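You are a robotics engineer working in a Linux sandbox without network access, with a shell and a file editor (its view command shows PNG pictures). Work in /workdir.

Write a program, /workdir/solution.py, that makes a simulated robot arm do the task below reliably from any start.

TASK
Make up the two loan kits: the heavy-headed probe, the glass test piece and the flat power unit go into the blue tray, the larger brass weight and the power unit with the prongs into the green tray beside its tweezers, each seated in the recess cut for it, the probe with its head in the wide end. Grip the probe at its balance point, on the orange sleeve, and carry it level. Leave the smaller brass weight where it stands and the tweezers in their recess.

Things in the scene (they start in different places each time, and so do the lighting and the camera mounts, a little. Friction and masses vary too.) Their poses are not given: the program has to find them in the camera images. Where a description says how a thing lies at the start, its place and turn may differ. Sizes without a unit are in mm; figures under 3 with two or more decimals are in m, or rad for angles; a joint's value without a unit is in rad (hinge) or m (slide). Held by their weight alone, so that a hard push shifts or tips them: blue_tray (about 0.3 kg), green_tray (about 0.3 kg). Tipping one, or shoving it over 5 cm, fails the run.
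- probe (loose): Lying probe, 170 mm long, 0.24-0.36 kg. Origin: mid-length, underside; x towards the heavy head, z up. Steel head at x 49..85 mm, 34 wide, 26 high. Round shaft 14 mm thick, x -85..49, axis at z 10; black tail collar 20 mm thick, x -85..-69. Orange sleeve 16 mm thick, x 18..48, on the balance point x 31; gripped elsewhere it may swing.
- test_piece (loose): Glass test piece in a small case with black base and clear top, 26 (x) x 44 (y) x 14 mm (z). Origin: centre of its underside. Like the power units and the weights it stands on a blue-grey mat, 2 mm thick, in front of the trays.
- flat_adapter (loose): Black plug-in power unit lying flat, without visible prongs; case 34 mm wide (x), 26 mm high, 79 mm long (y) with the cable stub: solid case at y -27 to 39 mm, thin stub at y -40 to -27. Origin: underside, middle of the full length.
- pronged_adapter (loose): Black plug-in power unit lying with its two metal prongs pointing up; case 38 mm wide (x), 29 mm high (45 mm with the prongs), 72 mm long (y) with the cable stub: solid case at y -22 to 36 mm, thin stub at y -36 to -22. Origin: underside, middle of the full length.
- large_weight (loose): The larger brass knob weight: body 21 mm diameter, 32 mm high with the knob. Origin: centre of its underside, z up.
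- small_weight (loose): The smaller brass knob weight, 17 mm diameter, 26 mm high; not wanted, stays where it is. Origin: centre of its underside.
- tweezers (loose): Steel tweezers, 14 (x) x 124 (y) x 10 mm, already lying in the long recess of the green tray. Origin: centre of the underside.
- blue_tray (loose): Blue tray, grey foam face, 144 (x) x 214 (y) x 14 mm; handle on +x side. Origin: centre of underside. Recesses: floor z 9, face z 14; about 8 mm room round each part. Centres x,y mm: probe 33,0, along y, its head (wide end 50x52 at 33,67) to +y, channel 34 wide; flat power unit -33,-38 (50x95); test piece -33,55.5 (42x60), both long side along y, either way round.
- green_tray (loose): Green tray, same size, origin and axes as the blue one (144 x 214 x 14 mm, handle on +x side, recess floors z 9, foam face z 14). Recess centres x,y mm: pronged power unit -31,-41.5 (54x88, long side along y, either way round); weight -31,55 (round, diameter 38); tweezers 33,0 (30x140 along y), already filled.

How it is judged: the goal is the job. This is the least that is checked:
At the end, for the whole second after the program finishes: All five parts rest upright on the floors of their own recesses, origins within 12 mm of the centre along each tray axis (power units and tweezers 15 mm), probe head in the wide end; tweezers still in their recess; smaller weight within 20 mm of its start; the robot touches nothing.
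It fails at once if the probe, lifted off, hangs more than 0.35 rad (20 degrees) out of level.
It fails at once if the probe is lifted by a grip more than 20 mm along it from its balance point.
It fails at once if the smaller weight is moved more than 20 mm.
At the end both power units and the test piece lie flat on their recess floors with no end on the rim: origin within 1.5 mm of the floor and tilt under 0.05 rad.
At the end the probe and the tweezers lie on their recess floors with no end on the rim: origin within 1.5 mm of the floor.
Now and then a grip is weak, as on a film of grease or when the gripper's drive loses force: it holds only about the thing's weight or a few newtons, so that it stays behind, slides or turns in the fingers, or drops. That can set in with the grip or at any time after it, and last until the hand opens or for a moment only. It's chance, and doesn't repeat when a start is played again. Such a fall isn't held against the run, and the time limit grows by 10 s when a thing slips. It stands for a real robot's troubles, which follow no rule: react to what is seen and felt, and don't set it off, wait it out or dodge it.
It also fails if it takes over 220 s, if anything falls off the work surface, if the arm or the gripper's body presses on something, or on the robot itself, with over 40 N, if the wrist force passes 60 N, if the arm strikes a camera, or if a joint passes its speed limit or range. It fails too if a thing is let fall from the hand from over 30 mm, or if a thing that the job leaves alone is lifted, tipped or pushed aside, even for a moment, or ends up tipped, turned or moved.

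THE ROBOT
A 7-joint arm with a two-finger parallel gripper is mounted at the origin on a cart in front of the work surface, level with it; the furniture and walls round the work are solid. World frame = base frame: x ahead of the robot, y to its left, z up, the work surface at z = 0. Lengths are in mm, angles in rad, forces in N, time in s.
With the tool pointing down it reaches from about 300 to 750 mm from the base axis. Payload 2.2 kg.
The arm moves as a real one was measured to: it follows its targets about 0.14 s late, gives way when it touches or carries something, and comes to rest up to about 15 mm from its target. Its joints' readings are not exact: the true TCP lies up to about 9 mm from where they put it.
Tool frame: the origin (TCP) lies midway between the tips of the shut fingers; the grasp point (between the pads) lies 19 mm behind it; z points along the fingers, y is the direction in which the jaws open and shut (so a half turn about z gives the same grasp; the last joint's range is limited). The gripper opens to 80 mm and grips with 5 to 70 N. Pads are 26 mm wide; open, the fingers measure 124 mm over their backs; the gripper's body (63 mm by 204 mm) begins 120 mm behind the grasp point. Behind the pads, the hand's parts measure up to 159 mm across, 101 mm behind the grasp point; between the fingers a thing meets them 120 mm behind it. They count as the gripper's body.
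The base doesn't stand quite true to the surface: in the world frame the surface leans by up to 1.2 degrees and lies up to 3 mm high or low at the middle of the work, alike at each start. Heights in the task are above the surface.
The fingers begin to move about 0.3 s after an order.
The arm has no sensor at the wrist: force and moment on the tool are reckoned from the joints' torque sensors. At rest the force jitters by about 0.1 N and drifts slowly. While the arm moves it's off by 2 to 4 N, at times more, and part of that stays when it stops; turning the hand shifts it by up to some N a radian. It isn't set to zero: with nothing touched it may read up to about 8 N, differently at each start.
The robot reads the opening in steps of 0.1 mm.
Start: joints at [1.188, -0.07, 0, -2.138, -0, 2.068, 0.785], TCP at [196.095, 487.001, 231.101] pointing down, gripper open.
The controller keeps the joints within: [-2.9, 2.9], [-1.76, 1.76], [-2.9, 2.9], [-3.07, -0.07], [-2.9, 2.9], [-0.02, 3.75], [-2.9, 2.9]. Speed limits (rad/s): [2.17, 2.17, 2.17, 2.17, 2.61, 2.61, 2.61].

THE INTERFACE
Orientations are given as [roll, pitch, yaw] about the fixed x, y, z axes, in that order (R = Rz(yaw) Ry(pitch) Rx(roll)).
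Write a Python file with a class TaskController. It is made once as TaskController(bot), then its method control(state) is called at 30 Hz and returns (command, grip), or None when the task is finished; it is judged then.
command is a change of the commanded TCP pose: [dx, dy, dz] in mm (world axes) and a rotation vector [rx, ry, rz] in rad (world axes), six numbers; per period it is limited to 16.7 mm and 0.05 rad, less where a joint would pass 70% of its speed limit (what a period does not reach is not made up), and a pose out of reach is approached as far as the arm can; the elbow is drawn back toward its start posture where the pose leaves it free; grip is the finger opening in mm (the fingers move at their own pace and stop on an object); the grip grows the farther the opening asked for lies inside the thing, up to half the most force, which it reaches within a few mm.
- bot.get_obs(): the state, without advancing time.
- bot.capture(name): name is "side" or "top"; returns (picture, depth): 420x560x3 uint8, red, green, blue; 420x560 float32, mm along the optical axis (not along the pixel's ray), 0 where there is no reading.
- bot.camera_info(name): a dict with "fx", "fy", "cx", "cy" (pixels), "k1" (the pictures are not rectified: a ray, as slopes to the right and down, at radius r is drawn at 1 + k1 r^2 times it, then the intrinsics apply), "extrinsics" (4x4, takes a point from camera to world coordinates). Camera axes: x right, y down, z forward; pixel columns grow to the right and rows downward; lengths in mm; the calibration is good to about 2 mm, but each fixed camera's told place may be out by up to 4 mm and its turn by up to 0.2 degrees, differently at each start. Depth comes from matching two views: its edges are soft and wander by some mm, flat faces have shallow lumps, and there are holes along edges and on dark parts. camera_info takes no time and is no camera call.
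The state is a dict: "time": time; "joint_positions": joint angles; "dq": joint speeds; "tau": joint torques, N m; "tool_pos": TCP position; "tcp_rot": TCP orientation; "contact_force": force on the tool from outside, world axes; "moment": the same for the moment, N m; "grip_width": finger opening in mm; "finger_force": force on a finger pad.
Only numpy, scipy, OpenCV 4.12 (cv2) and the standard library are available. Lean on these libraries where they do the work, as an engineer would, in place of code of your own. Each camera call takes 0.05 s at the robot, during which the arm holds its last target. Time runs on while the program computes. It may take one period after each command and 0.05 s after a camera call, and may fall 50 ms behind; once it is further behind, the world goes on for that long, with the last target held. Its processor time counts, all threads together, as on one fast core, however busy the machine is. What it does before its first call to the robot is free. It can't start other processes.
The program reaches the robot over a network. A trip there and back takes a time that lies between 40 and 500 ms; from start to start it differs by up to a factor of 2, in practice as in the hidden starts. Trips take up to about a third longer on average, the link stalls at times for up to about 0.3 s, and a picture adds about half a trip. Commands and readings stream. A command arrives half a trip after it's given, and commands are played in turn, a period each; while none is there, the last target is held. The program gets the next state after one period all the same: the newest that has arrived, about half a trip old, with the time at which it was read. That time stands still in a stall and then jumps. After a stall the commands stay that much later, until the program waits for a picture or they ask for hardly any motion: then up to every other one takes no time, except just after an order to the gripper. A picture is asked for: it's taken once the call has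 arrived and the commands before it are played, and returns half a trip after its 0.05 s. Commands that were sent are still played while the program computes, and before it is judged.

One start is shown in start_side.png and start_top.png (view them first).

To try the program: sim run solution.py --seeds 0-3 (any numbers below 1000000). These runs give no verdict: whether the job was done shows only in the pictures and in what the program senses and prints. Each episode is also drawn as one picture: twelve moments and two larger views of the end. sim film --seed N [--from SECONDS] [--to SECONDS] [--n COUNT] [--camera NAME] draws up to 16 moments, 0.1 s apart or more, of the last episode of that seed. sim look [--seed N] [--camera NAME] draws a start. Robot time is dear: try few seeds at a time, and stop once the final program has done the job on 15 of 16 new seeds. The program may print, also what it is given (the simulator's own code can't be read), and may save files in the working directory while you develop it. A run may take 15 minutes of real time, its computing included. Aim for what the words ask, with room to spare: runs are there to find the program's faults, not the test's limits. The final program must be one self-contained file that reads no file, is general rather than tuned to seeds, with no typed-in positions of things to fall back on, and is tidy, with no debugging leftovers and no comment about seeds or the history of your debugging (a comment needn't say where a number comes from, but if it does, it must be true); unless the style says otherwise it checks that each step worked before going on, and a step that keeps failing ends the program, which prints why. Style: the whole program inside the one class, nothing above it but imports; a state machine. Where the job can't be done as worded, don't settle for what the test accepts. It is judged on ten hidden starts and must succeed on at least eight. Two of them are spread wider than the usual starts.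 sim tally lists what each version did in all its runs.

View /workdir/start_side.png

View /workdir/start_top.png

```bash
cd /workdir; ls -la; sim --help; sim run --help; sim look --help; sim film --help; nproc; python3 -c "import matplotlib; print(matplotlib.__version__)"
```

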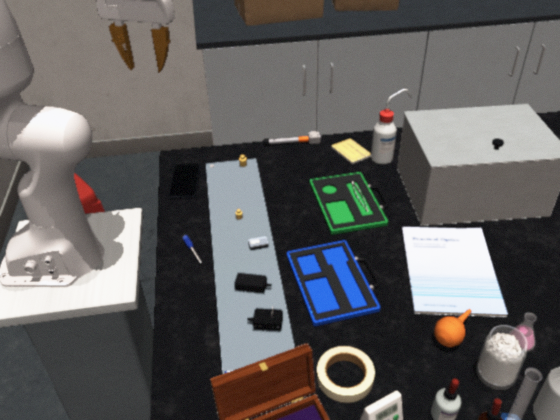

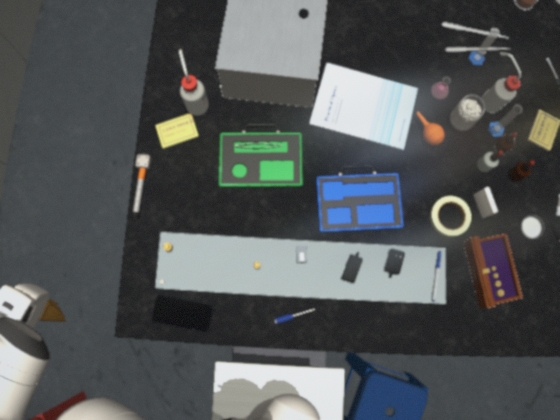

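```text
total 696
drwxr-xr-x  3 agent agent   4096 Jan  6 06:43 .
drwxr-xr-x 23 root  root    4096 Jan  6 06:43 ..
drwxr-xr-x  2 agent agent   4096 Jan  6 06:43 pics
-rw-r--r--  1 agent agent 365353 Jan  1  1970 start_side.png
-rw-r--r--  1 agent agent 331273 Jan  1  1970 start_top.png
usage: sim [-h] {run,look,film,tally} ...

positional arguments:
  {run,look,film,tally}

options:
  -h, --help            show this help message and exit
usage: sim run [-h] [--seeds SEEDS] [--film] program

positional arguments:
  program

options:
  -h, --help     show this help message and exit
  --seeds SEEDS
  --film
usage: sim look [-h] [--seed SEED] [--camera CAMERA]

options:
  -h, --help       show this help message and exit
  --seed SEED
  --camera CAMERA
usage: sim film [-h] [--seed SEED] [--from START] [--to STOP] [--n N]
                [--camera CAMERA]

options:
  -h, --help       show this help message and exit
  --seed SEED
  --from START
  --to STOP
  --n N
  --camera CAMERA
4
Traceback (most recent call last):
  File "<string>", line 1, in <module>
    import matplotlib; print(matplotlib.__version__)
    ^^^^^^^^^^^^^^^^^
ModuleNotFoundError: No module named 'matplotlib'
```

```bash
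cd /workdir; mkdir -p data; cat > cap.py <<'E'
import numpy as np, pickle, os, time
class TaskController:
    def __init__(s,bot):
        s.bot=bot
    def control(s,st):
        d={'st':st}
        for c in('top','side'):
            d[c]=[s.bot.capture(c) for _ in range(3)]
            d[c+'_info']=s.bot.camera_info(c)
        print(st, d['top_info'], d['side_info'], s.bot.get_obs()['time'])
        n=len(os.listdir('/workdir/data'))
        pickle.dump(d,open('/workdir/data/c%d_%d.pkl'%(time.time()*1000,os.getpid()),'wb'))
        return None
E
sim run cap.py --seeds 0-5; ls data pics
```

```text
seed 0: ran (3.66 s)
  peaks (forces smoothed over 0.04 s; joint_speed as a share of its limit): {'wrist_N': 0.02, 'joint_speed': 0.0}
  printed:
    {'time': 0.0, 'joint_positions': array([ 1.18799487e+00, -6.93471038e-02, -8.83559938e-04, -2.13747724e+00,
           -1.54450406e-07,  2.06790212e+00,  7.85009242e-01]), 'dq': array([-0.00261116, -0.00194347, -0.00219553, -0.00065579,  0.00116593,
            0.00369094,  0.00043031]), 'tau': array([  0.71339593, -28.11942257,   0.73199958,  22.92132637,
             0.81076217,   2.16809942,  -0.09447804]), 'tool_pos': array([196.58731598, 486.99318932, 230.94244864]), 'tcp_rot': array([-3.14153157e+00,  2.28040746e-04,  1.18710428e+00]), 'contact_force': array([ 1.58864783,  0.99788654, -1.54033831]), 'moment': array([ 0.12358529, -0.33348159, -0.08870205]), 'finger_force': 0.0, 'grip_width': 80.497} {'fx': 536.015474953222, 'fy': 536.015474953222, 'cx': 280.85294224764266, 'cy': 206.2555827434901, 'k1': -0.17424890085994615, 'extrinsics': array([[ 4.07141434e-03, -9.82008109e-01,  1.88794855e-01,
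             2.89026395e+02],
           [-9.99804383e-01, -7.65164909e-03, -1.82386515e-02,
             6.75287998e+01],
           [ 1.93550956e-02, -1.88683666e-01, -9.81847165e-01,
             1.33294659e+03],
           [ 0.00000000e+00,  0.00000000e+00,  0.00000000e+00,
             1.00000000e+00]])} {'fx': 554.9499391958308, 'fy': 554.9499391958308, 'cx': 290.7608165904816, 'cy': 210.9814731868097, 'k1': 0.029284611464854463, 'extrinsics': array([[ 9.83795789e-01, -1.31964708e-01,  1.21371994e-01,
             3.60762673e+02],
           [-1.78039528e-01, -6.39146751e-01,  7.48193396e-01,
            -9.60511888e+02],
           [-2.11606077e-02, -7.57678525e-01, -6.52284817e-01,
             8.97636025e+02],
           [ 0.00000000e+00,  0.00000000e+00,  0.00000000e+00,
             1.00000000e+00]])} 2.25
seed 1: ran (3.26 s)
  peaks (forces smoothed over 0.04 s; joint_speed as a share of its limit): {'wrist_N': 0.02, 'joint_speed': 0.0}
  printed:
    {'time': 0.0, 'joint_positions': array([ 1.18800079e+00, -6.93416774e-02, -8.91817364e-04, -2.13748313e+00,
            1.51817260e-06,  2.06791779e+00,  7.84997538e-01]), 'dq': array([-0.00223087, -0.00097766,  0.00276615,  0.00159402,  0.00149238,
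            0.00171691,  0.00117538]), 'tau': array([  0.42334968, -27.44115545,   0.46775761,  23.64005256,
             0.57795339,   2.84224617,  -0.10698599]), 'tool_pos': array([196.58872011, 486.9946115 , 230.93823647]), 'tcp_rot': array([-3.14152953e+00,  2.23699199e-04,  1.18711287e+00]), 'contact_force': array([-0.41927989, -2.4168539 , -0.43673879]), 'moment': array([-0.08896628,  0.02589717, -0.09503538]), 'finger_force': 0.0, 'grip_width': 80.497} {'fx': 536.015474953222, 'fy': 536.015474953222, 'cx': 280.85294224764266, 'cy': 206.2555827434901, 'k1': -0.17424890085994615, 'extrinsics': array([[-1.90200218e-02, -9.86195621e-01,  1.64488406e-01,
             2.91256269e+02],
           [-9.99583915e-01,  1.51882353e-02, -2.45217086e-02,
             5.60360751e+01],
           [ 2.16849130e-02, -1.64886368e-01, -9.86074161e-01,
             1.33022761e+03],
           [ 0.00000000e+00,  0.00000000e+00,  0.00000000e+00,
             1.00000000e+00]])} {'fx': 554.9499391958308, 'fy': 554.9499391958308, 'cx': 290.7608165904816, 'cy': 210.9814731868097, 'k1': 0.029284611464854463, 'extrinsics': array([[ 9.87639388e-01, -1.14502287e-01,  1.07040489e-01,
             3.78451261e+02],
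           [-1.56257841e-01, -6.65543162e-01,  7.29819010e-01,
            -9.54928447e+02],
           [-1.23258808e-02, -7.37523916e-01, -6.75208521e-01,
             9.20382796e+02],
           [ 0.00000000e+00,  0.00000000e+00,  0.00000000e+00,
             1.00000000e+00]])} 1.8667
seed 2: ran (4.01 s)
  peaks (forces smoothed over 0.04 s; joint_speed as a share of its limit): {'wrist_N': 0.02, 'joint_speed': 0.0}
  printed:
    {'time': 0.0, 'joint_positions': array([ 1.18800876e+00, -6.93414747e-02, -8.88009186e-04, -2.13747779e+00,
           -4.92378444e-06,  2.06792254e+00,  7.85001484e-01]), 'dq': array([ 1.61062590e-03,  5.99632145e-05,  1.51677289e-03, -2.55172933e-03,
            1.17133869e-03,  3.89948589e-04,  3.71482577e-04]), 'tau': array([ -0.08722882, -28.30904202,  -0.08273442,  23.52302748,
             0.4619702 ,   2.56293807,  -0.03038266]), 'tool_pos': array([196.58579643, 486.99980607, 230.94103039]), 'tcp_rot': array([-3.14153545e+00,  2.13809814e-04,  1.18712377e+00]), 'contact_force': array([-0.13715595,  0.28396227, -1.71189609]), 'moment': array([0.04962678, 0.11592095, 0.01217589]), 'finger_force': 0.0, 'grip_width': 80.497} {'fx': 536.015474953222, 'fy': 536.015474953222, 'cx': 280.85294224764266, 'cy': 206.2555827434901, 'k1': -0.17424890085994615, 'extrinsics': array([[-2.86338785e-02, -9.82696958e-01,  1.82993963e-01,
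             2.75964558e+02],
           [-9.99548096e-01,  2.64732063e-02, -1.42398110e-02,
             4.99172207e+01],
           [ 9.14898200e-03, -1.83319008e-01, -9.83010904e-01,
             1.35707777e+03],
           [ 0.00000000e+00,  0.00000000e+00,  0.00000000e+00,
             1.00000000e+00]])} {'fx': 554.9499391958308, 'fy': 554.9499391958308, 'cx': 290.7608165904816, 'cy': 210.9814731868097, 'k1': 0.029284611464854463, 'extrinsics': array([[ 9.85862935e-01, -1.21019648e-01,  1.15881486e-01,
             3.82939944e+02],
           [-1.66607045e-01, -6.34621397e-01,  7.54650764e-01,
            -9.61301047e+02],
           [-1.77866996e-02, -7.63288889e-01, -6.45812439e-01,
             9.15190485e+02],
           [ 0.00000000e+00,  0.00000000e+00,  0.00000000e+00,
             1.00000000e+00]])} 2.575
seed 3: ran (3.79 s)
  peaks (forces smoothed over 0.04 s; joint_speed as a share of its limit): {'wrist_N': 0.02, 'joint_speed': 0.0}
  printed:
    {'time': 0.0, 'joint_positions': array([ 1.18800302e+00, -6.93425401e-02, -8.93923092e-04, -2.13747847e+00,
            9.48727360e-06,  2.06791467e+00,  7.85003351e-01]), 'dq': array([ 2.53132746e-04,  5.73228558e-04, -5.54955143e-04, -1.94622072e-03,
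           -8.86153174e-05, -1.83947909e-03,  3.23403792e-05]), 'tau': array([ 3.49391435e-01, -2.63061303e+01,  3.29896680e-01,  2.13971490e+01,
            6.35769724e-01,  1.99205467e+00, -1.21916510e-02]), 'tool_pos': array([196.58733397, 486.99634502, 230.94058516]), 'tcp_rot': array([-3.14152238e+00,  2.21288404e-04,  1.18710338e+00]), 'contact_force': array([0.91657483, 0.9668243 , 1.98121716]), 'moment': array([ 0.1272018 , -0.10647554, -0.01421171]), 'finger_force': 0.0, 'grip_width': 80.497} {'fx': 536.015474953222, 'fy': 536.015474953222, 'cx': 280.85294224764266, 'cy': 206.2555827434901, 'k1': -0.17424890085994615, 'extrinsics': array([[-1.23709357e-02, -9.85105131e-01,  1.71507554e-01,
             2.91414178e+02],
           [-9.99865877e-01,  1.03459102e-02, -1.26960426e-02,
             4.92874481e+01],
           [ 1.07325350e-02, -1.71641613e-01, -9.85100995e-01,
             1.35231682e+03],
           [ 0.00000000e+00,  0.00000000e+00,  0.00000000e+00,
             1.00000000e+00]])} {'fx': 554.9499391958308, 'fy': 554.9499391958308, 'cx': 290.7608165904816, 'cy': 210.9814731868097, 'k1': 0.029284611464854463, 'extrinsics': array([[ 9.87817051e-01, -8.81936384e-02,  1.28216055e-01,
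             3.60521169e+02],
           [-1.54603524e-01, -6.50164960e-01,  7.43897355e-01,
            -9.64710371e+02],
           [ 1.77545717e-02, -7.54657145e-01, -6.55879080e-01,
             9.11753380e+02],
           [ 0.00000000e+00,  0.00000000e+00,  0.00000000e+00,
             1.00000000e+00]])} 2.375
seed 4: ran (3.81 s)
  peaks (forces smoothed over 0.04 s; joint_speed as a share of its limit): {'wrist_N': 0.02, 'joint_speed': 0.0}
  printed:
    {'time': 0.0, 'joint_positions': array([ 1.18800219e+00, -6.93414281e-02, -8.89681189e-04, -2.13747372e+00,
            2.75330039e-06,  2.06791426e+00,  7.84990502e-01]), 'dq': array([-7.62447690e-04, -2.02127892e-03, -1.23566182e-03, -4.24476216e-05,
            9.08805683e-04, -7.78064916e-04,  2.55975027e-05]), 'tau': array([ -1.14934143, -27.77867901,  -1.14547264,  23.86557392,
            -0.05649306,   3.11059396,  -0.25957614]), 'tool_pos': array([196.58782033, 486.99805618, 230.94217231]), 'tcp_rot': array([-3.14152859e+00,  2.18054984e-04,  1.18712284e+00]), 'contact_force': array([-3.38178026, -1.16570211, -0.51546531]), 'moment': array([-0.1390349 ,  0.51403912, -0.19711792]), 'finger_force': 0.0, 'grip_width': 80.497} {'fx': 536.015474953222, 'fy': 536.015474953222, 'cx': 280.85294224764266, 'cy': 206.2555827434901, 'k1': -0.17424890085994615, 'extrinsics': array([[-7.37552595e-02, -9.78927896e-01,  1.90421472e-01,
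             2.93018318e+02],
           [-9.97206396e-01,  7.01312792e-02, -2.57100780e-02,
             5.44908133e+01],
           [ 1.18138112e-02, -1.91785763e-01, -9.81365709e-01,
             1.32771253e+03],
           [ 0.00000000e+00,  0.00000000e+00,  0.00000000e+00,
             1.00000000e+00]])} {'fx': 554.9499391958308, 'fy': 554.9499391958308, 'cx': 290.7608165904816, 'cy': 210.9814731868097, 'k1': 0.029284611464854463, 'extrinsics': array([[ 9.87108841e-01, -9.58683163e-02,  1.28161627e-01,
             3.67564548e+02],
           [-1.59512708e-01, -6.54864057e-01,  7.38721032e-01,
            -9.52960569e+02],
           [ 1.31085016e-02, -7.49641470e-01, -6.61714315e-01,
             9.20933303e+02],
           [ 0.00000000e+00,  0.00000000e+00,  0.00000000e+00,
             1.00000000e+00]])} 2.3833
seed 5: ran (3.13 s)
  peaks (forces smoothed over 0.04 s; joint_speed as a share of its limit): {'wrist_N': 0.02, 'joint_speed': 0.0}
  printed:
    {'time': 0.0, 'joint_positions': array([ 1.18800347e+00, -6.93477065e-02, -8.91220789e-04, -2.13748750e+00,
            3.87809750e-06,  2.06790682e+00,  7.84988709e-01]), 'dq': array([-0.00128611, -0.00317169,  0.00074909, -0.00069633,  0.00105771,
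           -0.00353711, -0.00148221]), 'tau': array([ -0.20293021, -27.82883457,  -0.19699476,  23.43692552,
             0.60834449,   2.84119173,   0.14737057]), 'tool_pos': array([196.58488091, 486.99114301, 230.93841209]), 'tcp_rot': array([-3.14152749e+00,  2.32993756e-04,  1.18712384e+00]), 'contact_force': array([-0.6267166 , -0.86259868, -0.47783984]), 'moment': array([-0.24073462,  0.09714418,  0.14621663]), 'finger_force': 0.0, 'grip_width': 80.497} {'fx': 536.015474953222, 'fy': 536.015474953222, 'cx': 280.85294224764266, 'cy': 206.2555827434901, 'k1': -0.17424890085994615, 'extrinsics': array([[-3.63384717e-02, -9.80064060e-01,  1.95330371e-01,
             2.67018367e+02],
           [-9.99246196e-01,  3.29627903e-02, -2.05059434e-02,
             5.55333987e+01],
           [ 1.36585041e-02, -1.95928285e-01, -9.80523101e-01,
             1.35730487e+03],
           [ 0.00000000e+00,  0.00000000e+00,  0.00000000e+00,
             1.00000000e+00]])} {'fx': 554.9499391958308, 'fy': 554.9499391958308, 'cx': 290.7608165904816, 'cy': 210.9814731868097, 'k1': 0.029284611464854463, 'extrinsics': array([[ 9.89469006e-01, -1.08194639e-01,  9.61509561e-02,
             3.90399706e+02],
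           [-1.43301924e-01, -6.38676048e-01,  7.56014196e-01,
            -9.65181520e+02],
           [-2.03873706e-02, -7.61831232e-01, -6.47454655e-01,
             9.05238239e+02],
           [ 0.00000000e+00,  0.00000000e+00,  0.00000000e+00,
             1.00000000e+00]])} 1.75
6 run
data:
c1799217834649_875.pkl
c1799217835014_871.pkl
c1799217835556_877.pkl
c1799217835571_873.pkl
c1799217845748_909.pkl
c1799217845762_912.pkl

pics:
```

```bash
cd /workdir; cat > u.py <<'E'
import numpy as np, cv2, pickle, glob
def proj(info,P):
    E=info['extrinsics']; Q=(P-E[:3,3])@E[:3,:3]
    x=Q[...,0]/Q[...,2]; y=Q[...,1]/Q[...,2]; f=1+info['k1']*(x*x+y*y)
    return np.stack([info['fx']*x*f+info['cx'],info['fy']*y*f+info['cy']],-1)
def rays(info):
    v,u=np.mgrid[:420,:560]; xd=(u-info['cx'])/info['fx']; yd=(v-info['cy'])/info['fy']
    x,y=xd.copy(),yd.copy()
    for _ in range(12):
        f=1+info['k1']*(x*x+y*y); x=xd/f; y=yd/f
    return np.stack([x,y,np.ones_like(x)],-1)@info['extrinsics'][:3,:3].T
def cloud(info,d): return rays(info)*d[...,None]+info['extrinsics'][:3,3]
def ortho(info,img,z,x0=200,x1=800,y0=-500,y1=600,r=1):
    X,Y=np.meshgrid(np.arange(x1,x0,-r),np.arange(y1,y0,-r),indexing='ij')
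    uv=proj(info,np.stack([X,Y,np.full_like(X,z,dtype=float)],-1)).astype(np.float32)
    return cv2.remap(img,uv[...,0],uv[...,1],cv2.INTER_CUBIC)
def load(): return [pickle.load(open(f,'rb')) for f in sorted(glob.glob('data/c*.pkl'))]
E
cat > v.py <<'E'
from u import *
D=load()
o=[ortho(d['top_info'],d['top'][0][0],5,r=1.2) for d in D]
cv2.imwrite('a.png',np.vstack([np.hstack(o[i:i+2]) for i in (0,2,4)])[...,::-1])
d=D[0];rows=[]
for c in('top','side'):
    i=d[c+'_info']; dep=d[c][0][1]; z=cloud(i,dep)[...,2]
    col=cv2.applyColorMap(np.clip((z+15)*4,0,255).astype(np.uint8),cv2.COLORMAP_TURBO); col[dep==0]=0
    rows.append(np.hstack([ortho(i,d[c][0][0],5)[...,::-1],ortho(i,col,5)]))
cv2.imwrite('b.png',np.vstack(rows))
E
python3 v.py
```

View /workdir/a.png

View /workdir/b.png

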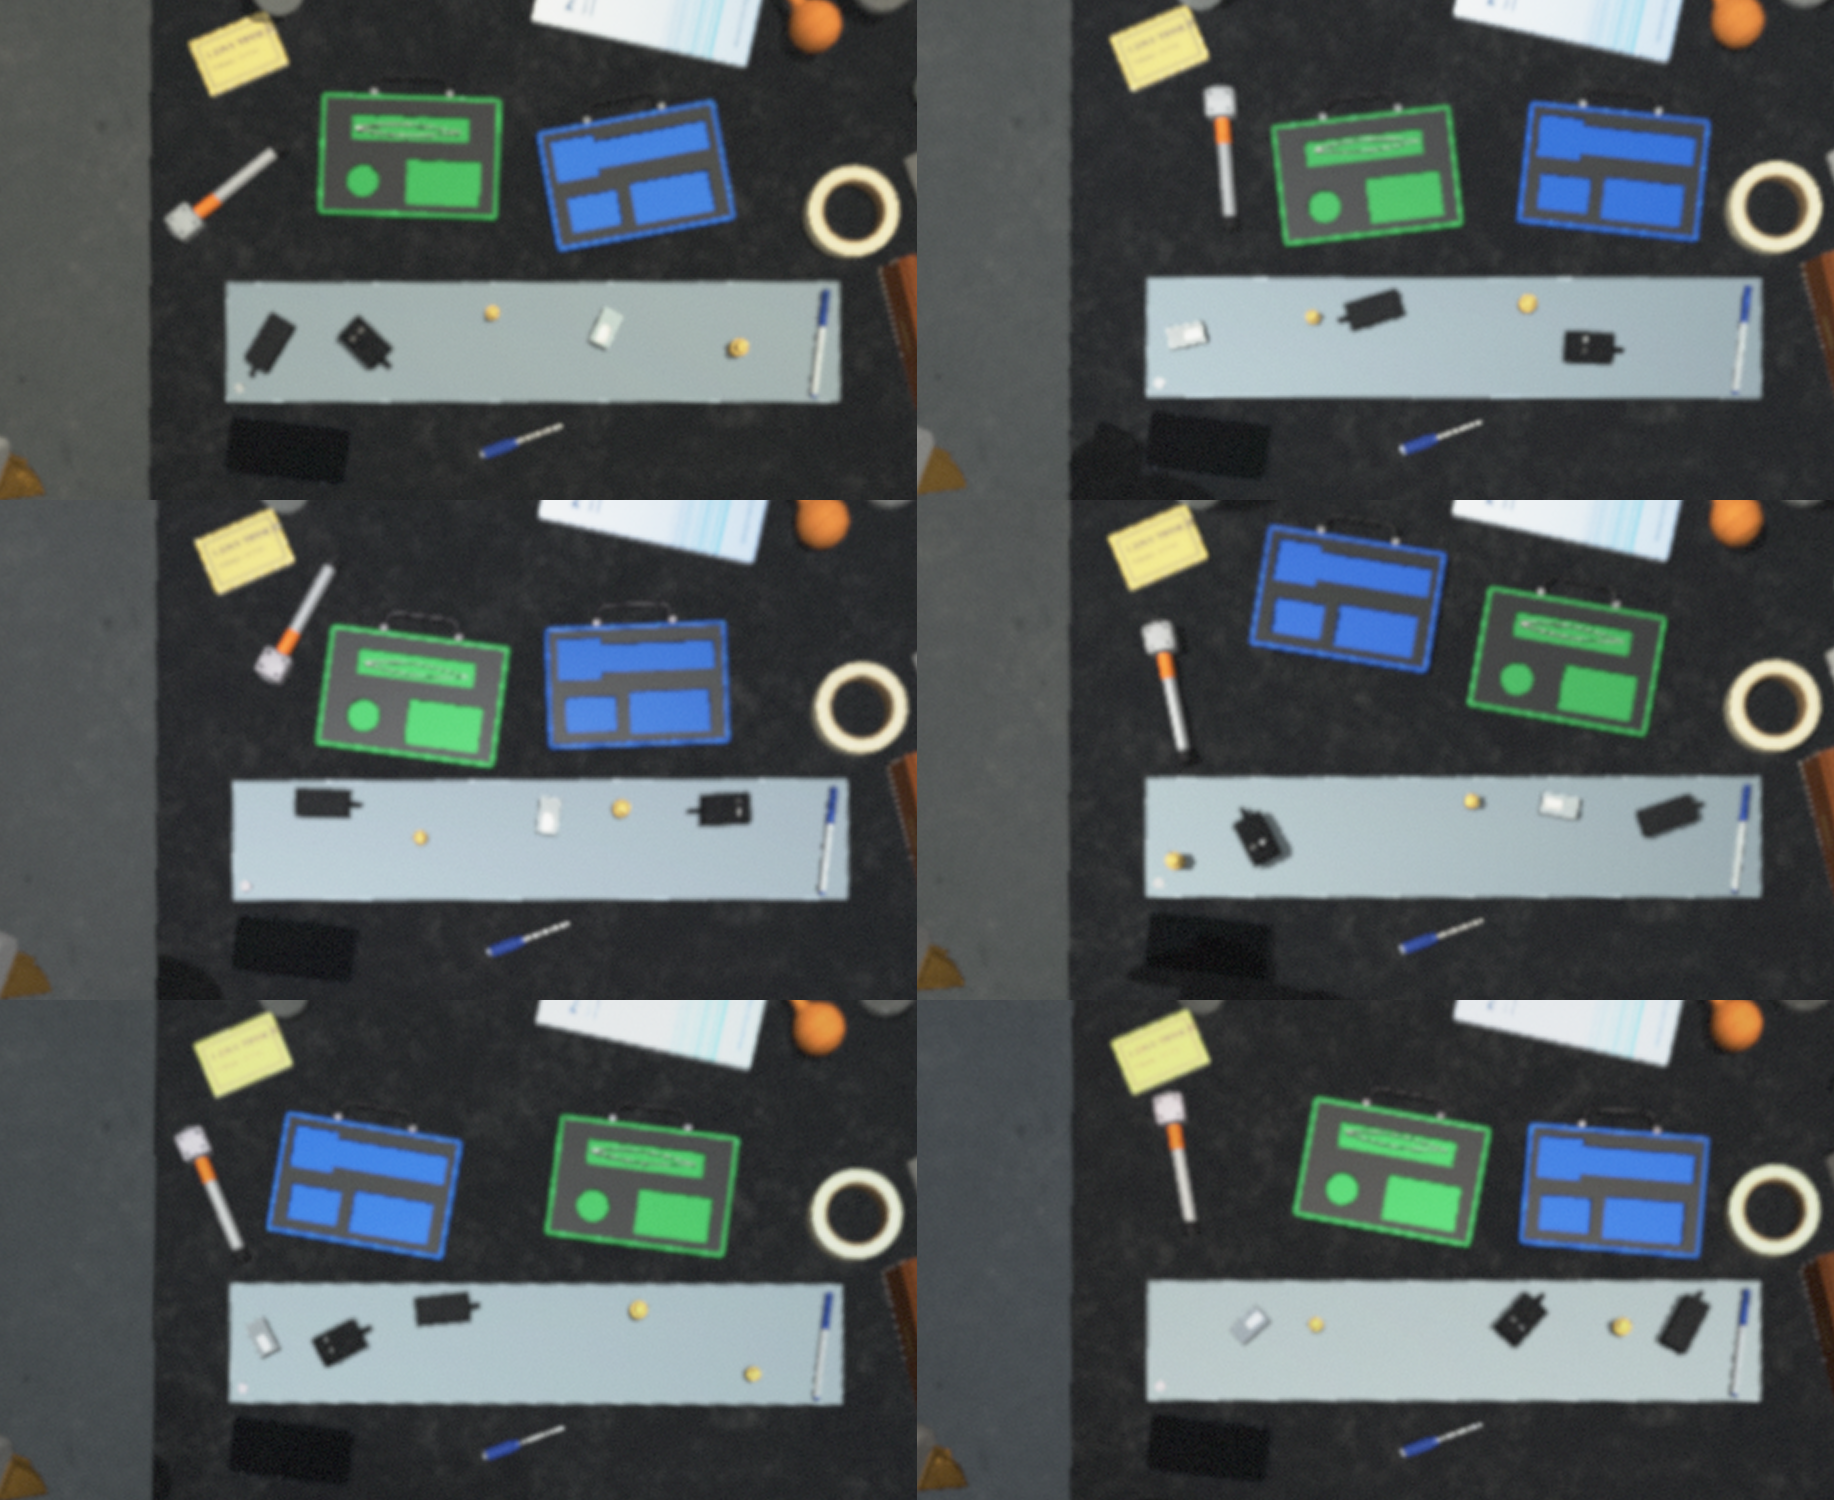

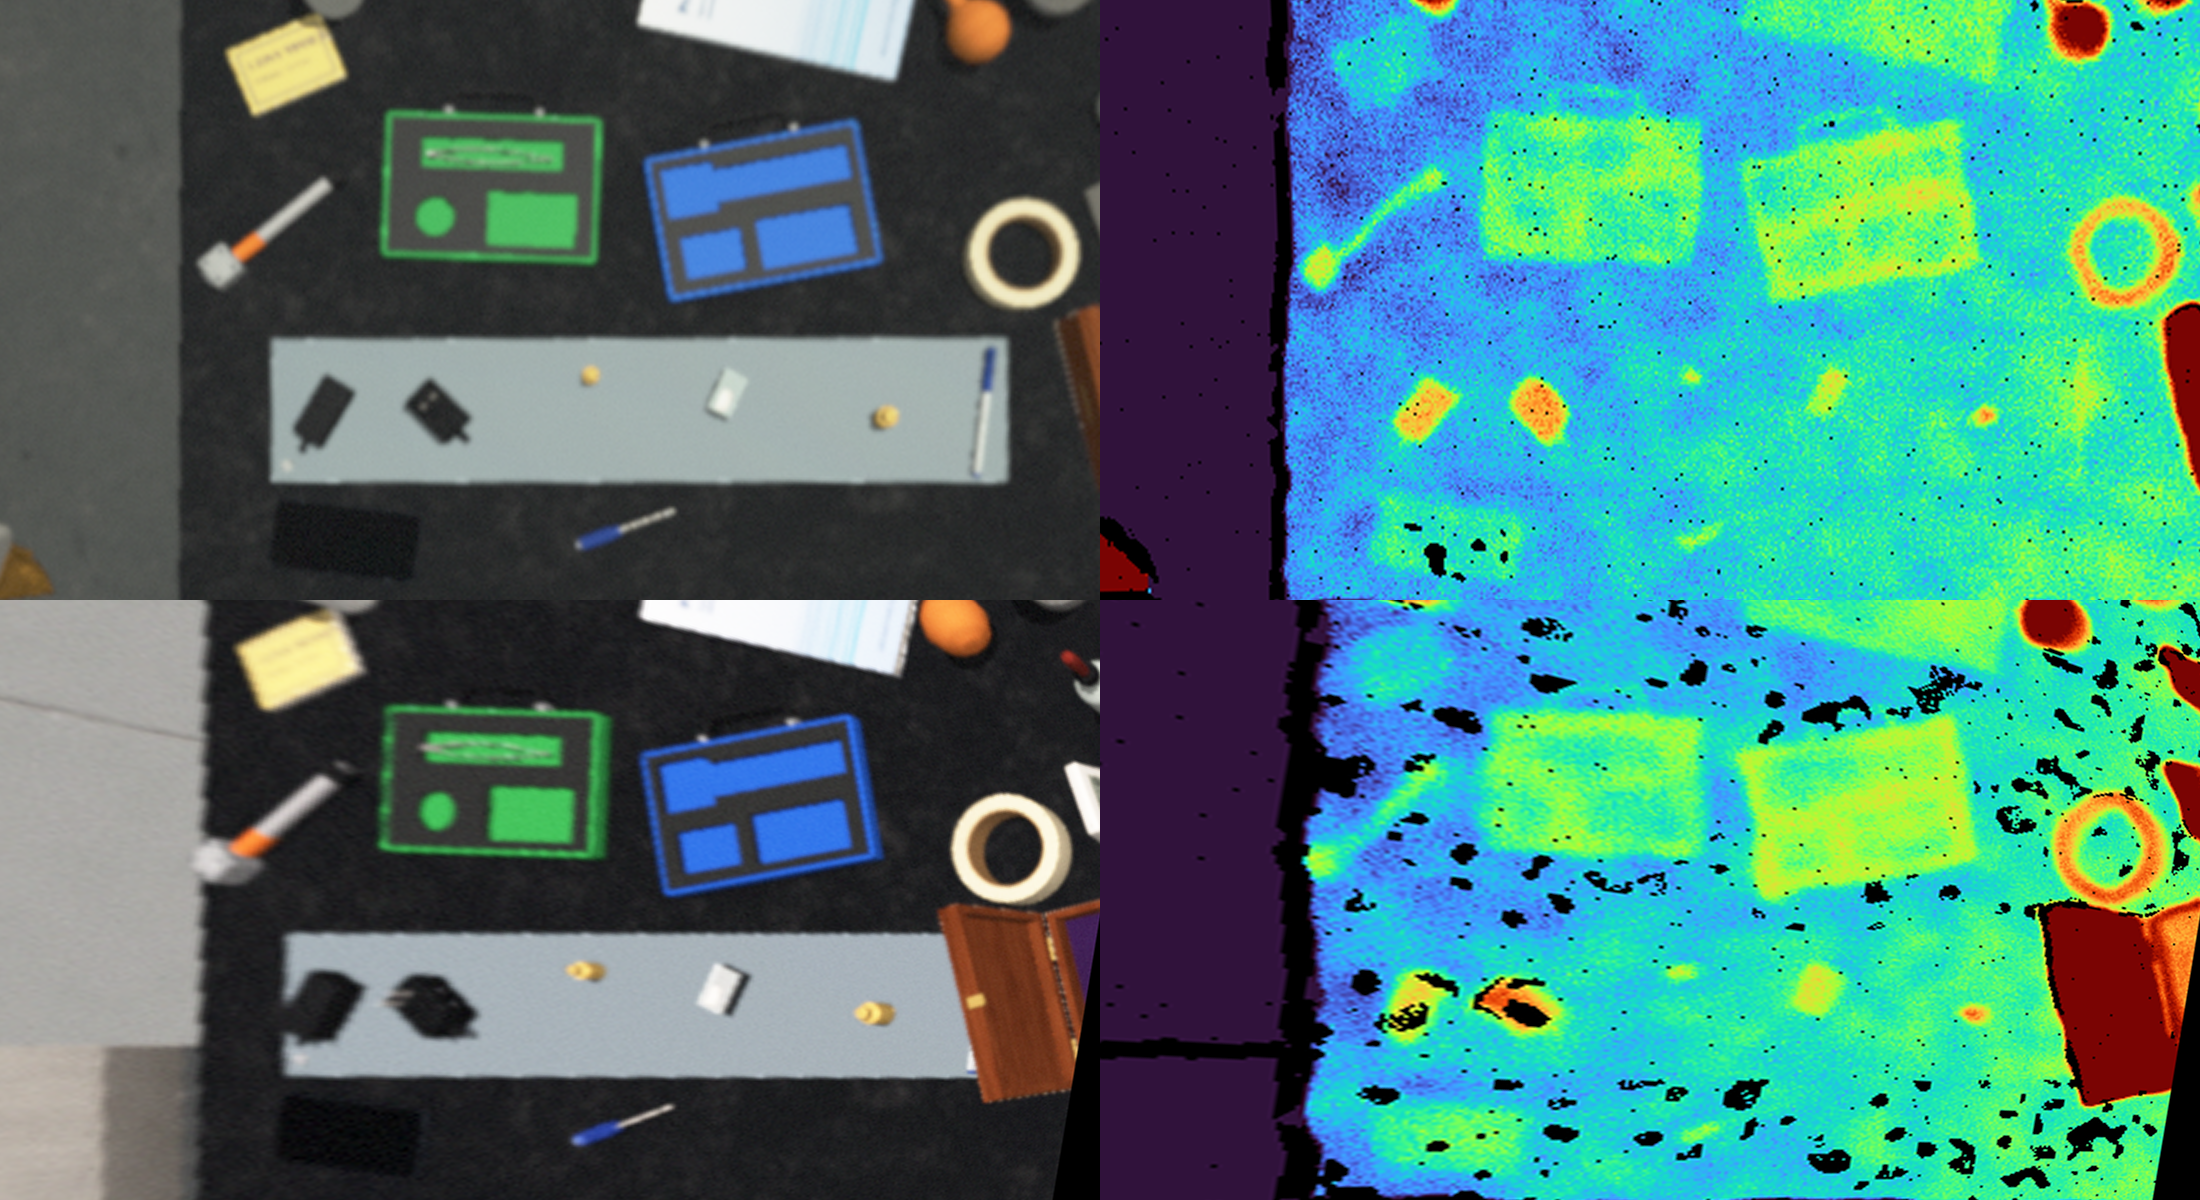

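```bash
cd /workdir; cat > ex.py <<'E'
import numpy as np, pickle, os, time
from scipy.spatial.transform import Rotation as Rot
class TaskController:
    def __init__(s,bot):
        s.bot=bot; s.g=None; s.log=[]; s.caps=[]; s.grip=80
    def control(s,st):
        s.st=st
        if s.g is None:
            s.p=st['tool_pos'].copy(); s.R=Rot.from_euler('xyz',st['tcp_rot']); s.g=s.run()
        s.log.append((dict(st),s.p.copy(),s.R.as_matrix(),s.grip))
        try: c=next(s.g)
        except StopIteration:
            pickle.dump(dict(log=s.log,caps=s.caps,info={c:s.bot.camera_info(c) for c in('top','side')}),open('/workdir/data/e%d.pkl'%(time.time()*1000),'wb'))
            return None
        return (np.zeros(6) if c is None else c), s.grip
    def move(s,p,yaw,v=250):
        R=Rot.from_euler('xyz',[np.pi,0,yaw]); d=np.array(p,float)-s.p; w=(R*s.R.inv()).as_rotvec()
        n=int(max(np.linalg.norm(d)/v*1.57,np.linalg.norm(w)/0.9*1.57,0.3)*30)
        for k in np.diff(0.5-0.5*np.cos(np.linspace(0,np.pi,n+1))):
            s.p=s.p+d*k; s.R=Rot.from_rotvec(w*k)*s.R
            yield np.r_[d*k,w*k]
    def wait(s,t):
        for _ in range(int(t*30)): yield
    def cap(s):
        c={n:s.bot.capture(n) for n in('top','side')}; c['st']=s.bot.get_obs(); s.caps.append(c)
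        st=c['st']; print(round(st['time'],1),s.p.round(1),(st['tool_pos']-s.p).round(1),(Rot.from_euler('xyz',st['tcp_rot'])*s.R.inv()).as_rotvec().round(3),st['contact_force'].round(1),st['grip_width'],st['joint_positions'].round(2))
    def run(s):
        s.cap()
        for p,yaw,g in [((420,280,70),0,80),((420,280,70),1.57,40),((420,0,70),0,0),((420,-220,70),0,40),((420,-220,70),-1.57,40),((600,-150,60),0,40),((600,-150,60),1.57,40),((600,150,60),1.57,0),((600,150,60),0,40),((600,380,70),0,40),((480,0,50),0,0)]:
            s.grip=g
            yield from s.move(p,yaw); yield from s.wait(1.2); s.cap()
        yield from s.move((335,100,40),0); yield from s.wait(1.2); s.cap()
        f0=s.st['contact_force'][2]
        while s.st['contact_force'][2]-f0<10 and s.p[2]>-40:
            s.p[2]-=0.3; yield np.array([0,0,-.3,0,0,0])
        yield from s.wait(1.2); s.cap()
        yield from s.move((335,100,60),0); yield from s.wait(1.2); s.cap()
        for d in [(3,0,0),(3,0,0),(0,3,0),(0,3,0),(0,0,3),(-3,0,0),(0,-3,0),(0,0,-3)]:
            yield from s.move(s.p+d,0); yield from s.wait(1.0)
            print(d,(s.st['tool_pos']-s.p).round(1))
E
sim run ex.py --seeds 0-1; ls pics
```

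```text
seed 0: ran (73.43 s, 0.06 s of it while the program computed)
  peaks (forces smoothed over 0.04 s; joint_speed as a share of its limit): {'wrist_N': 13.06, 'joint_speed': 0.34}
  printed:
    0.7 [196.6 487.  230.9] [ 0.  0. -0.] [ 0. -0.  0.] [ 1.5  0.6 -1.5] 80.497 [ 1.19 -0.07 -0.   -2.14 -0.    2.07  0.78]
    4.8 [420. 280.  70.] [-4.7 -4.  -0.3] [-0.006  0.003  0.018] [ 6.8 -5.  -2.9] 79.992 [ 0.74  0.11 -0.15 -2.39  0.02  2.49  1.34]
    9.6 [420. 280.  70.] [-6.9 -0.5 -0.6] [ 0.003  0.009 -0.017] [-1.2  1.6 -1.7] 39.996 [ 0.6   0.11 -0.   -2.39  0.01  2.49 -0.19]
    14.3 [420.  -0.  70.] [ 4.   1.9 -6.3] [0.003 0.018 0.013] [ 7.4 -5.2 -1.9] 0.505 [ 0.13 -0.06 -0.13 -2.63 -0.01  2.54  0.78]
    17.6 [ 420. -220.   70.] [-2.9  2.7 -0.5] [-0.012 -0.004 -0.001] [ 6.8 -6.4 -2.8] 39.996 [-0.28  0.03 -0.19 -2.5  -0.01  2.53  0.32]
    22.4 [ 420. -220.   70.] [-3.1  2.1 -0.6] [-0.009 -0.005  0.022] [  1.3 -14.6  -2. ] 39.996 [-0.4   0.03 -0.08 -2.5  -0.01  2.53  1.86]
    27.2 [ 600. -150.   60.] [-4.1  0.2 -1.1] [-0.007 -0.005 -0.009] [ 6.8 -6.9 -2.6] 39.996 [-0.33  0.4   0.09 -1.98 -0.06  2.39  0.59]
    32.1 [ 600. -150.   60.] [-4.5 -1.1 -1.3] [-0.012 -0.002 -0.007] [-1.7  1.4 -1.7] 39.996 [-0.36  0.41  0.12 -1.98 -0.09  2.38 -0.96]
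    36.0 [600. 150.  60.] [-2.9 -4.1 -1.4] [-0.007 -0.007  0.01 ] [-3.1  1.  -1.7] 0.505 [ 0.15  0.41  0.1  -1.97 -0.07  2.38 -0.51]
    40.7 [600. 150.  60.] [-3.4  0.3 -1. ] [ 0.002 -0.006  0.015] [ 8. -4. -2.] 39.996 [ 0.34  0.41 -0.1  -1.97  0.06  2.38  0.98]
    44.2 [600. 380.  70.] [-4.5  0.5 -1.8] [0.016 0.004 0.012] [ 8.2 -5.2 -2. ] 39.996 [ 0.56  0.65  0.01 -1.54  0.02  2.19  1.33]
    48.6 [480.  -0.  50.] [ 4.4  1.5 -7.1] [-0.006  0.015 -0.008] [ 7.6 -5.6 -2. ] 0.505 [ 0.11  0.14 -0.1  -2.44  0.02  2.56  0.79]
    51.8 [335. 100.  40.] [ 3.1 -2.7 -5. ] [-0.01   0.017  0.02 ] [ 8.6 -5.3 -3.1] 0.505 [ 0.22 -0.17  0.07 -2.86  0.02  2.67  1.04]
    59.1 [335. 100.  -8.] [ 1.5 -2.4 13. ] [ 0.002 -0.001  0.01 ] [ 3.2 -6.9 10.8] 0.505 [ 0.23 -0.07  0.05 -2.88  0.02  2.81  1.04]
    61.5 [335. 100.  60.] [ 5.  -2.1 -2.7] [-0.004  0.003  0.011] [ 7.9 -5.7 -2.6] 0.505 [ 0.24 -0.25  0.04 -2.86  0.02  2.61  1.04]
    (3, 0, 0) [ 2.2 -2.5 -2.7]
    (3, 0, 0) [-0.7 -2.9 -2.7]
    (0, 3, 0) [-1.4 -3.7 -2.7]
    (0, 3, 0) [-2.2 -4.  -2.7]
    (0, 0, 3) [-0.9 -3.2 -4.9]
    (-3, 0, 0) [ 1.8 -2.2 -4.8]
    (0, -3, 0) [ 2.3 -0.9 -4.8]
    (0, 0, -3) [ 2.3 -1.1 -1.8]
seed 1: ran (71.33 s, 0.12 s of it while the program computed)
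  peaks (forces smoothed over 0.04 s; joint_speed as a share of its limit): {'wrist_N': 15.6, 'joint_speed': 0.34}
  printed:
    0.6 [196.6 487.  230.9] [-0. -0. -0.] [-0.  0.  0.] [-0.5 -2.3 -0.4] 80.497 [ 1.19 -0.07 -0.   -2.14 -0.    2.07  0.78]
    4.5 [420. 280.  70.] [-4.7 -4.  -0.3] [-0.006  0.003  0.018] [-7.3 -0.2 -1.6] 79.992 [ 0.74  0.11 -0.15 -2.39  0.02  2.49  1.34]
    9.1 [420. 280.  70.] [-6.9 -0.5 -0.6] [ 0.003  0.009 -0.017] [ 1.9 -0.3  0.7] 39.996 [ 0.6   0.11 -0.   -2.39  0.01  2.49 -0.19]
    13.7 [420.  -0.  70.] [ 4.   1.9 -6.3] [0.003 0.018 0.013] [-6.6 -1.   1.5] 0.505 [ 0.13 -0.06 -0.13 -2.63 -0.01  2.54  0.78]
    17.0 [ 420. -220.   70.] [-2.9  2.7 -0.5] [-0.012 -0.004 -0.001] [-9.2 -2.1 -0.2] 39.996 [-0.28  0.03 -0.19 -2.5  -0.01  2.53  0.32]
    21.6 [ 420. -220.   70.] [-3.1  2.1 -0.6] [-0.009 -0.005  0.022] [-8.7  4.7 -1. ] 39.996 [-0.4   0.03 -0.08 -2.5  -0.01  2.53  1.86]
    26.2 [ 600. -150.   60.] [-4.1  0.3 -1.1] [-0.007 -0.005 -0.009] [-5.7 -0.5 -0.6] 39.996 [-0.33  0.4   0.09 -1.98 -0.06  2.39  0.59]
    30.8 [ 600. -150.   60.] [-4.5 -1.1 -1.3] [-0.012 -0.002 -0.007] [ 1.8  2.3 -1. ] 39.996 [-0.36  0.41  0.12 -1.98 -0.09  2.38 -0.96]
    34.5 [600. 150.  60.] [-2.9 -4.1 -1.4] [-0.007 -0.007  0.01 ] [ 1.  -0.4 -0.4] 0.505 [ 0.15  0.41  0.1  -1.97 -0.07  2.38 -0.51]
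    39.1 [600. 150.  60.] [-3.4  0.2 -0.9] [ 0.002 -0.006  0.015] [-4.7 -2.4 -0.3] 39.996 [ 0.34  0.41 -0.1  -1.97  0.06  2.38  0.98]
    42.4 [600. 380.  70.] [-4.5  0.5 -1.8] [0.016 0.004 0.012] [-5.9 -1.6  0.6] 39.996 [ 0.56  0.65  0.01 -1.54  0.02  2.19  1.33]
    46.7 [480.  -0.  50.] [ 4.4  1.5 -7.1] [-0.006  0.015 -0.008] [-7.2 -2.5 -0.4] 0.505 [ 0.11  0.14 -0.1  -2.44  0.02  2.56  0.79]
    49.7 [335. 100.  40.] [ 3.  -2.5 -5. ] [-0.01   0.017  0.02 ] [-4.7 -2.   0.3] 0.505 [ 0.22 -0.17  0.07 -2.86  0.02  2.67  1.04]
    57.1 [335.  100.  -10.1] [ 1.5 -2.4 15. ] [ 0.002 -0.002  0.009] [-11.5  -1.5  13. ] 0.505 [ 0.23 -0.07  0.05 -2.88  0.02  2.82  1.05]
    59.4 [335. 100.  60.] [ 5.1 -2.  -2.7] [-0.003  0.002  0.011] [-6.5 -0.5 -1.8] 0.505 [ 0.24 -0.25  0.04 -2.86  0.02  2.61  1.05]
    (3, 0, 0) [ 2.2 -2.4 -2.7]
    (3, 0, 0) [-0.7 -2.9 -2.7]
    (0, 3, 0) [-1.3 -3.6 -2.7]
    (0, 3, 0) [-2.1 -3.9 -2.7]
    (0, 0, 3) [-0.8 -3.1 -4.9]
    (-3, 0, 0) [ 1.9 -2.2 -4.9]
    (0, -3, 0) [ 2.2 -0.9 -4.9]
    (0, 0, -3) [ 2.3 -1.  -1.9]
seed 0 drawn, picture: /workdir/pics/film_8_0.png
seed 1 drawn, picture: /workdir/pics/film_8_1.png
2 run
film_8_0.png
film_8_1.png
```

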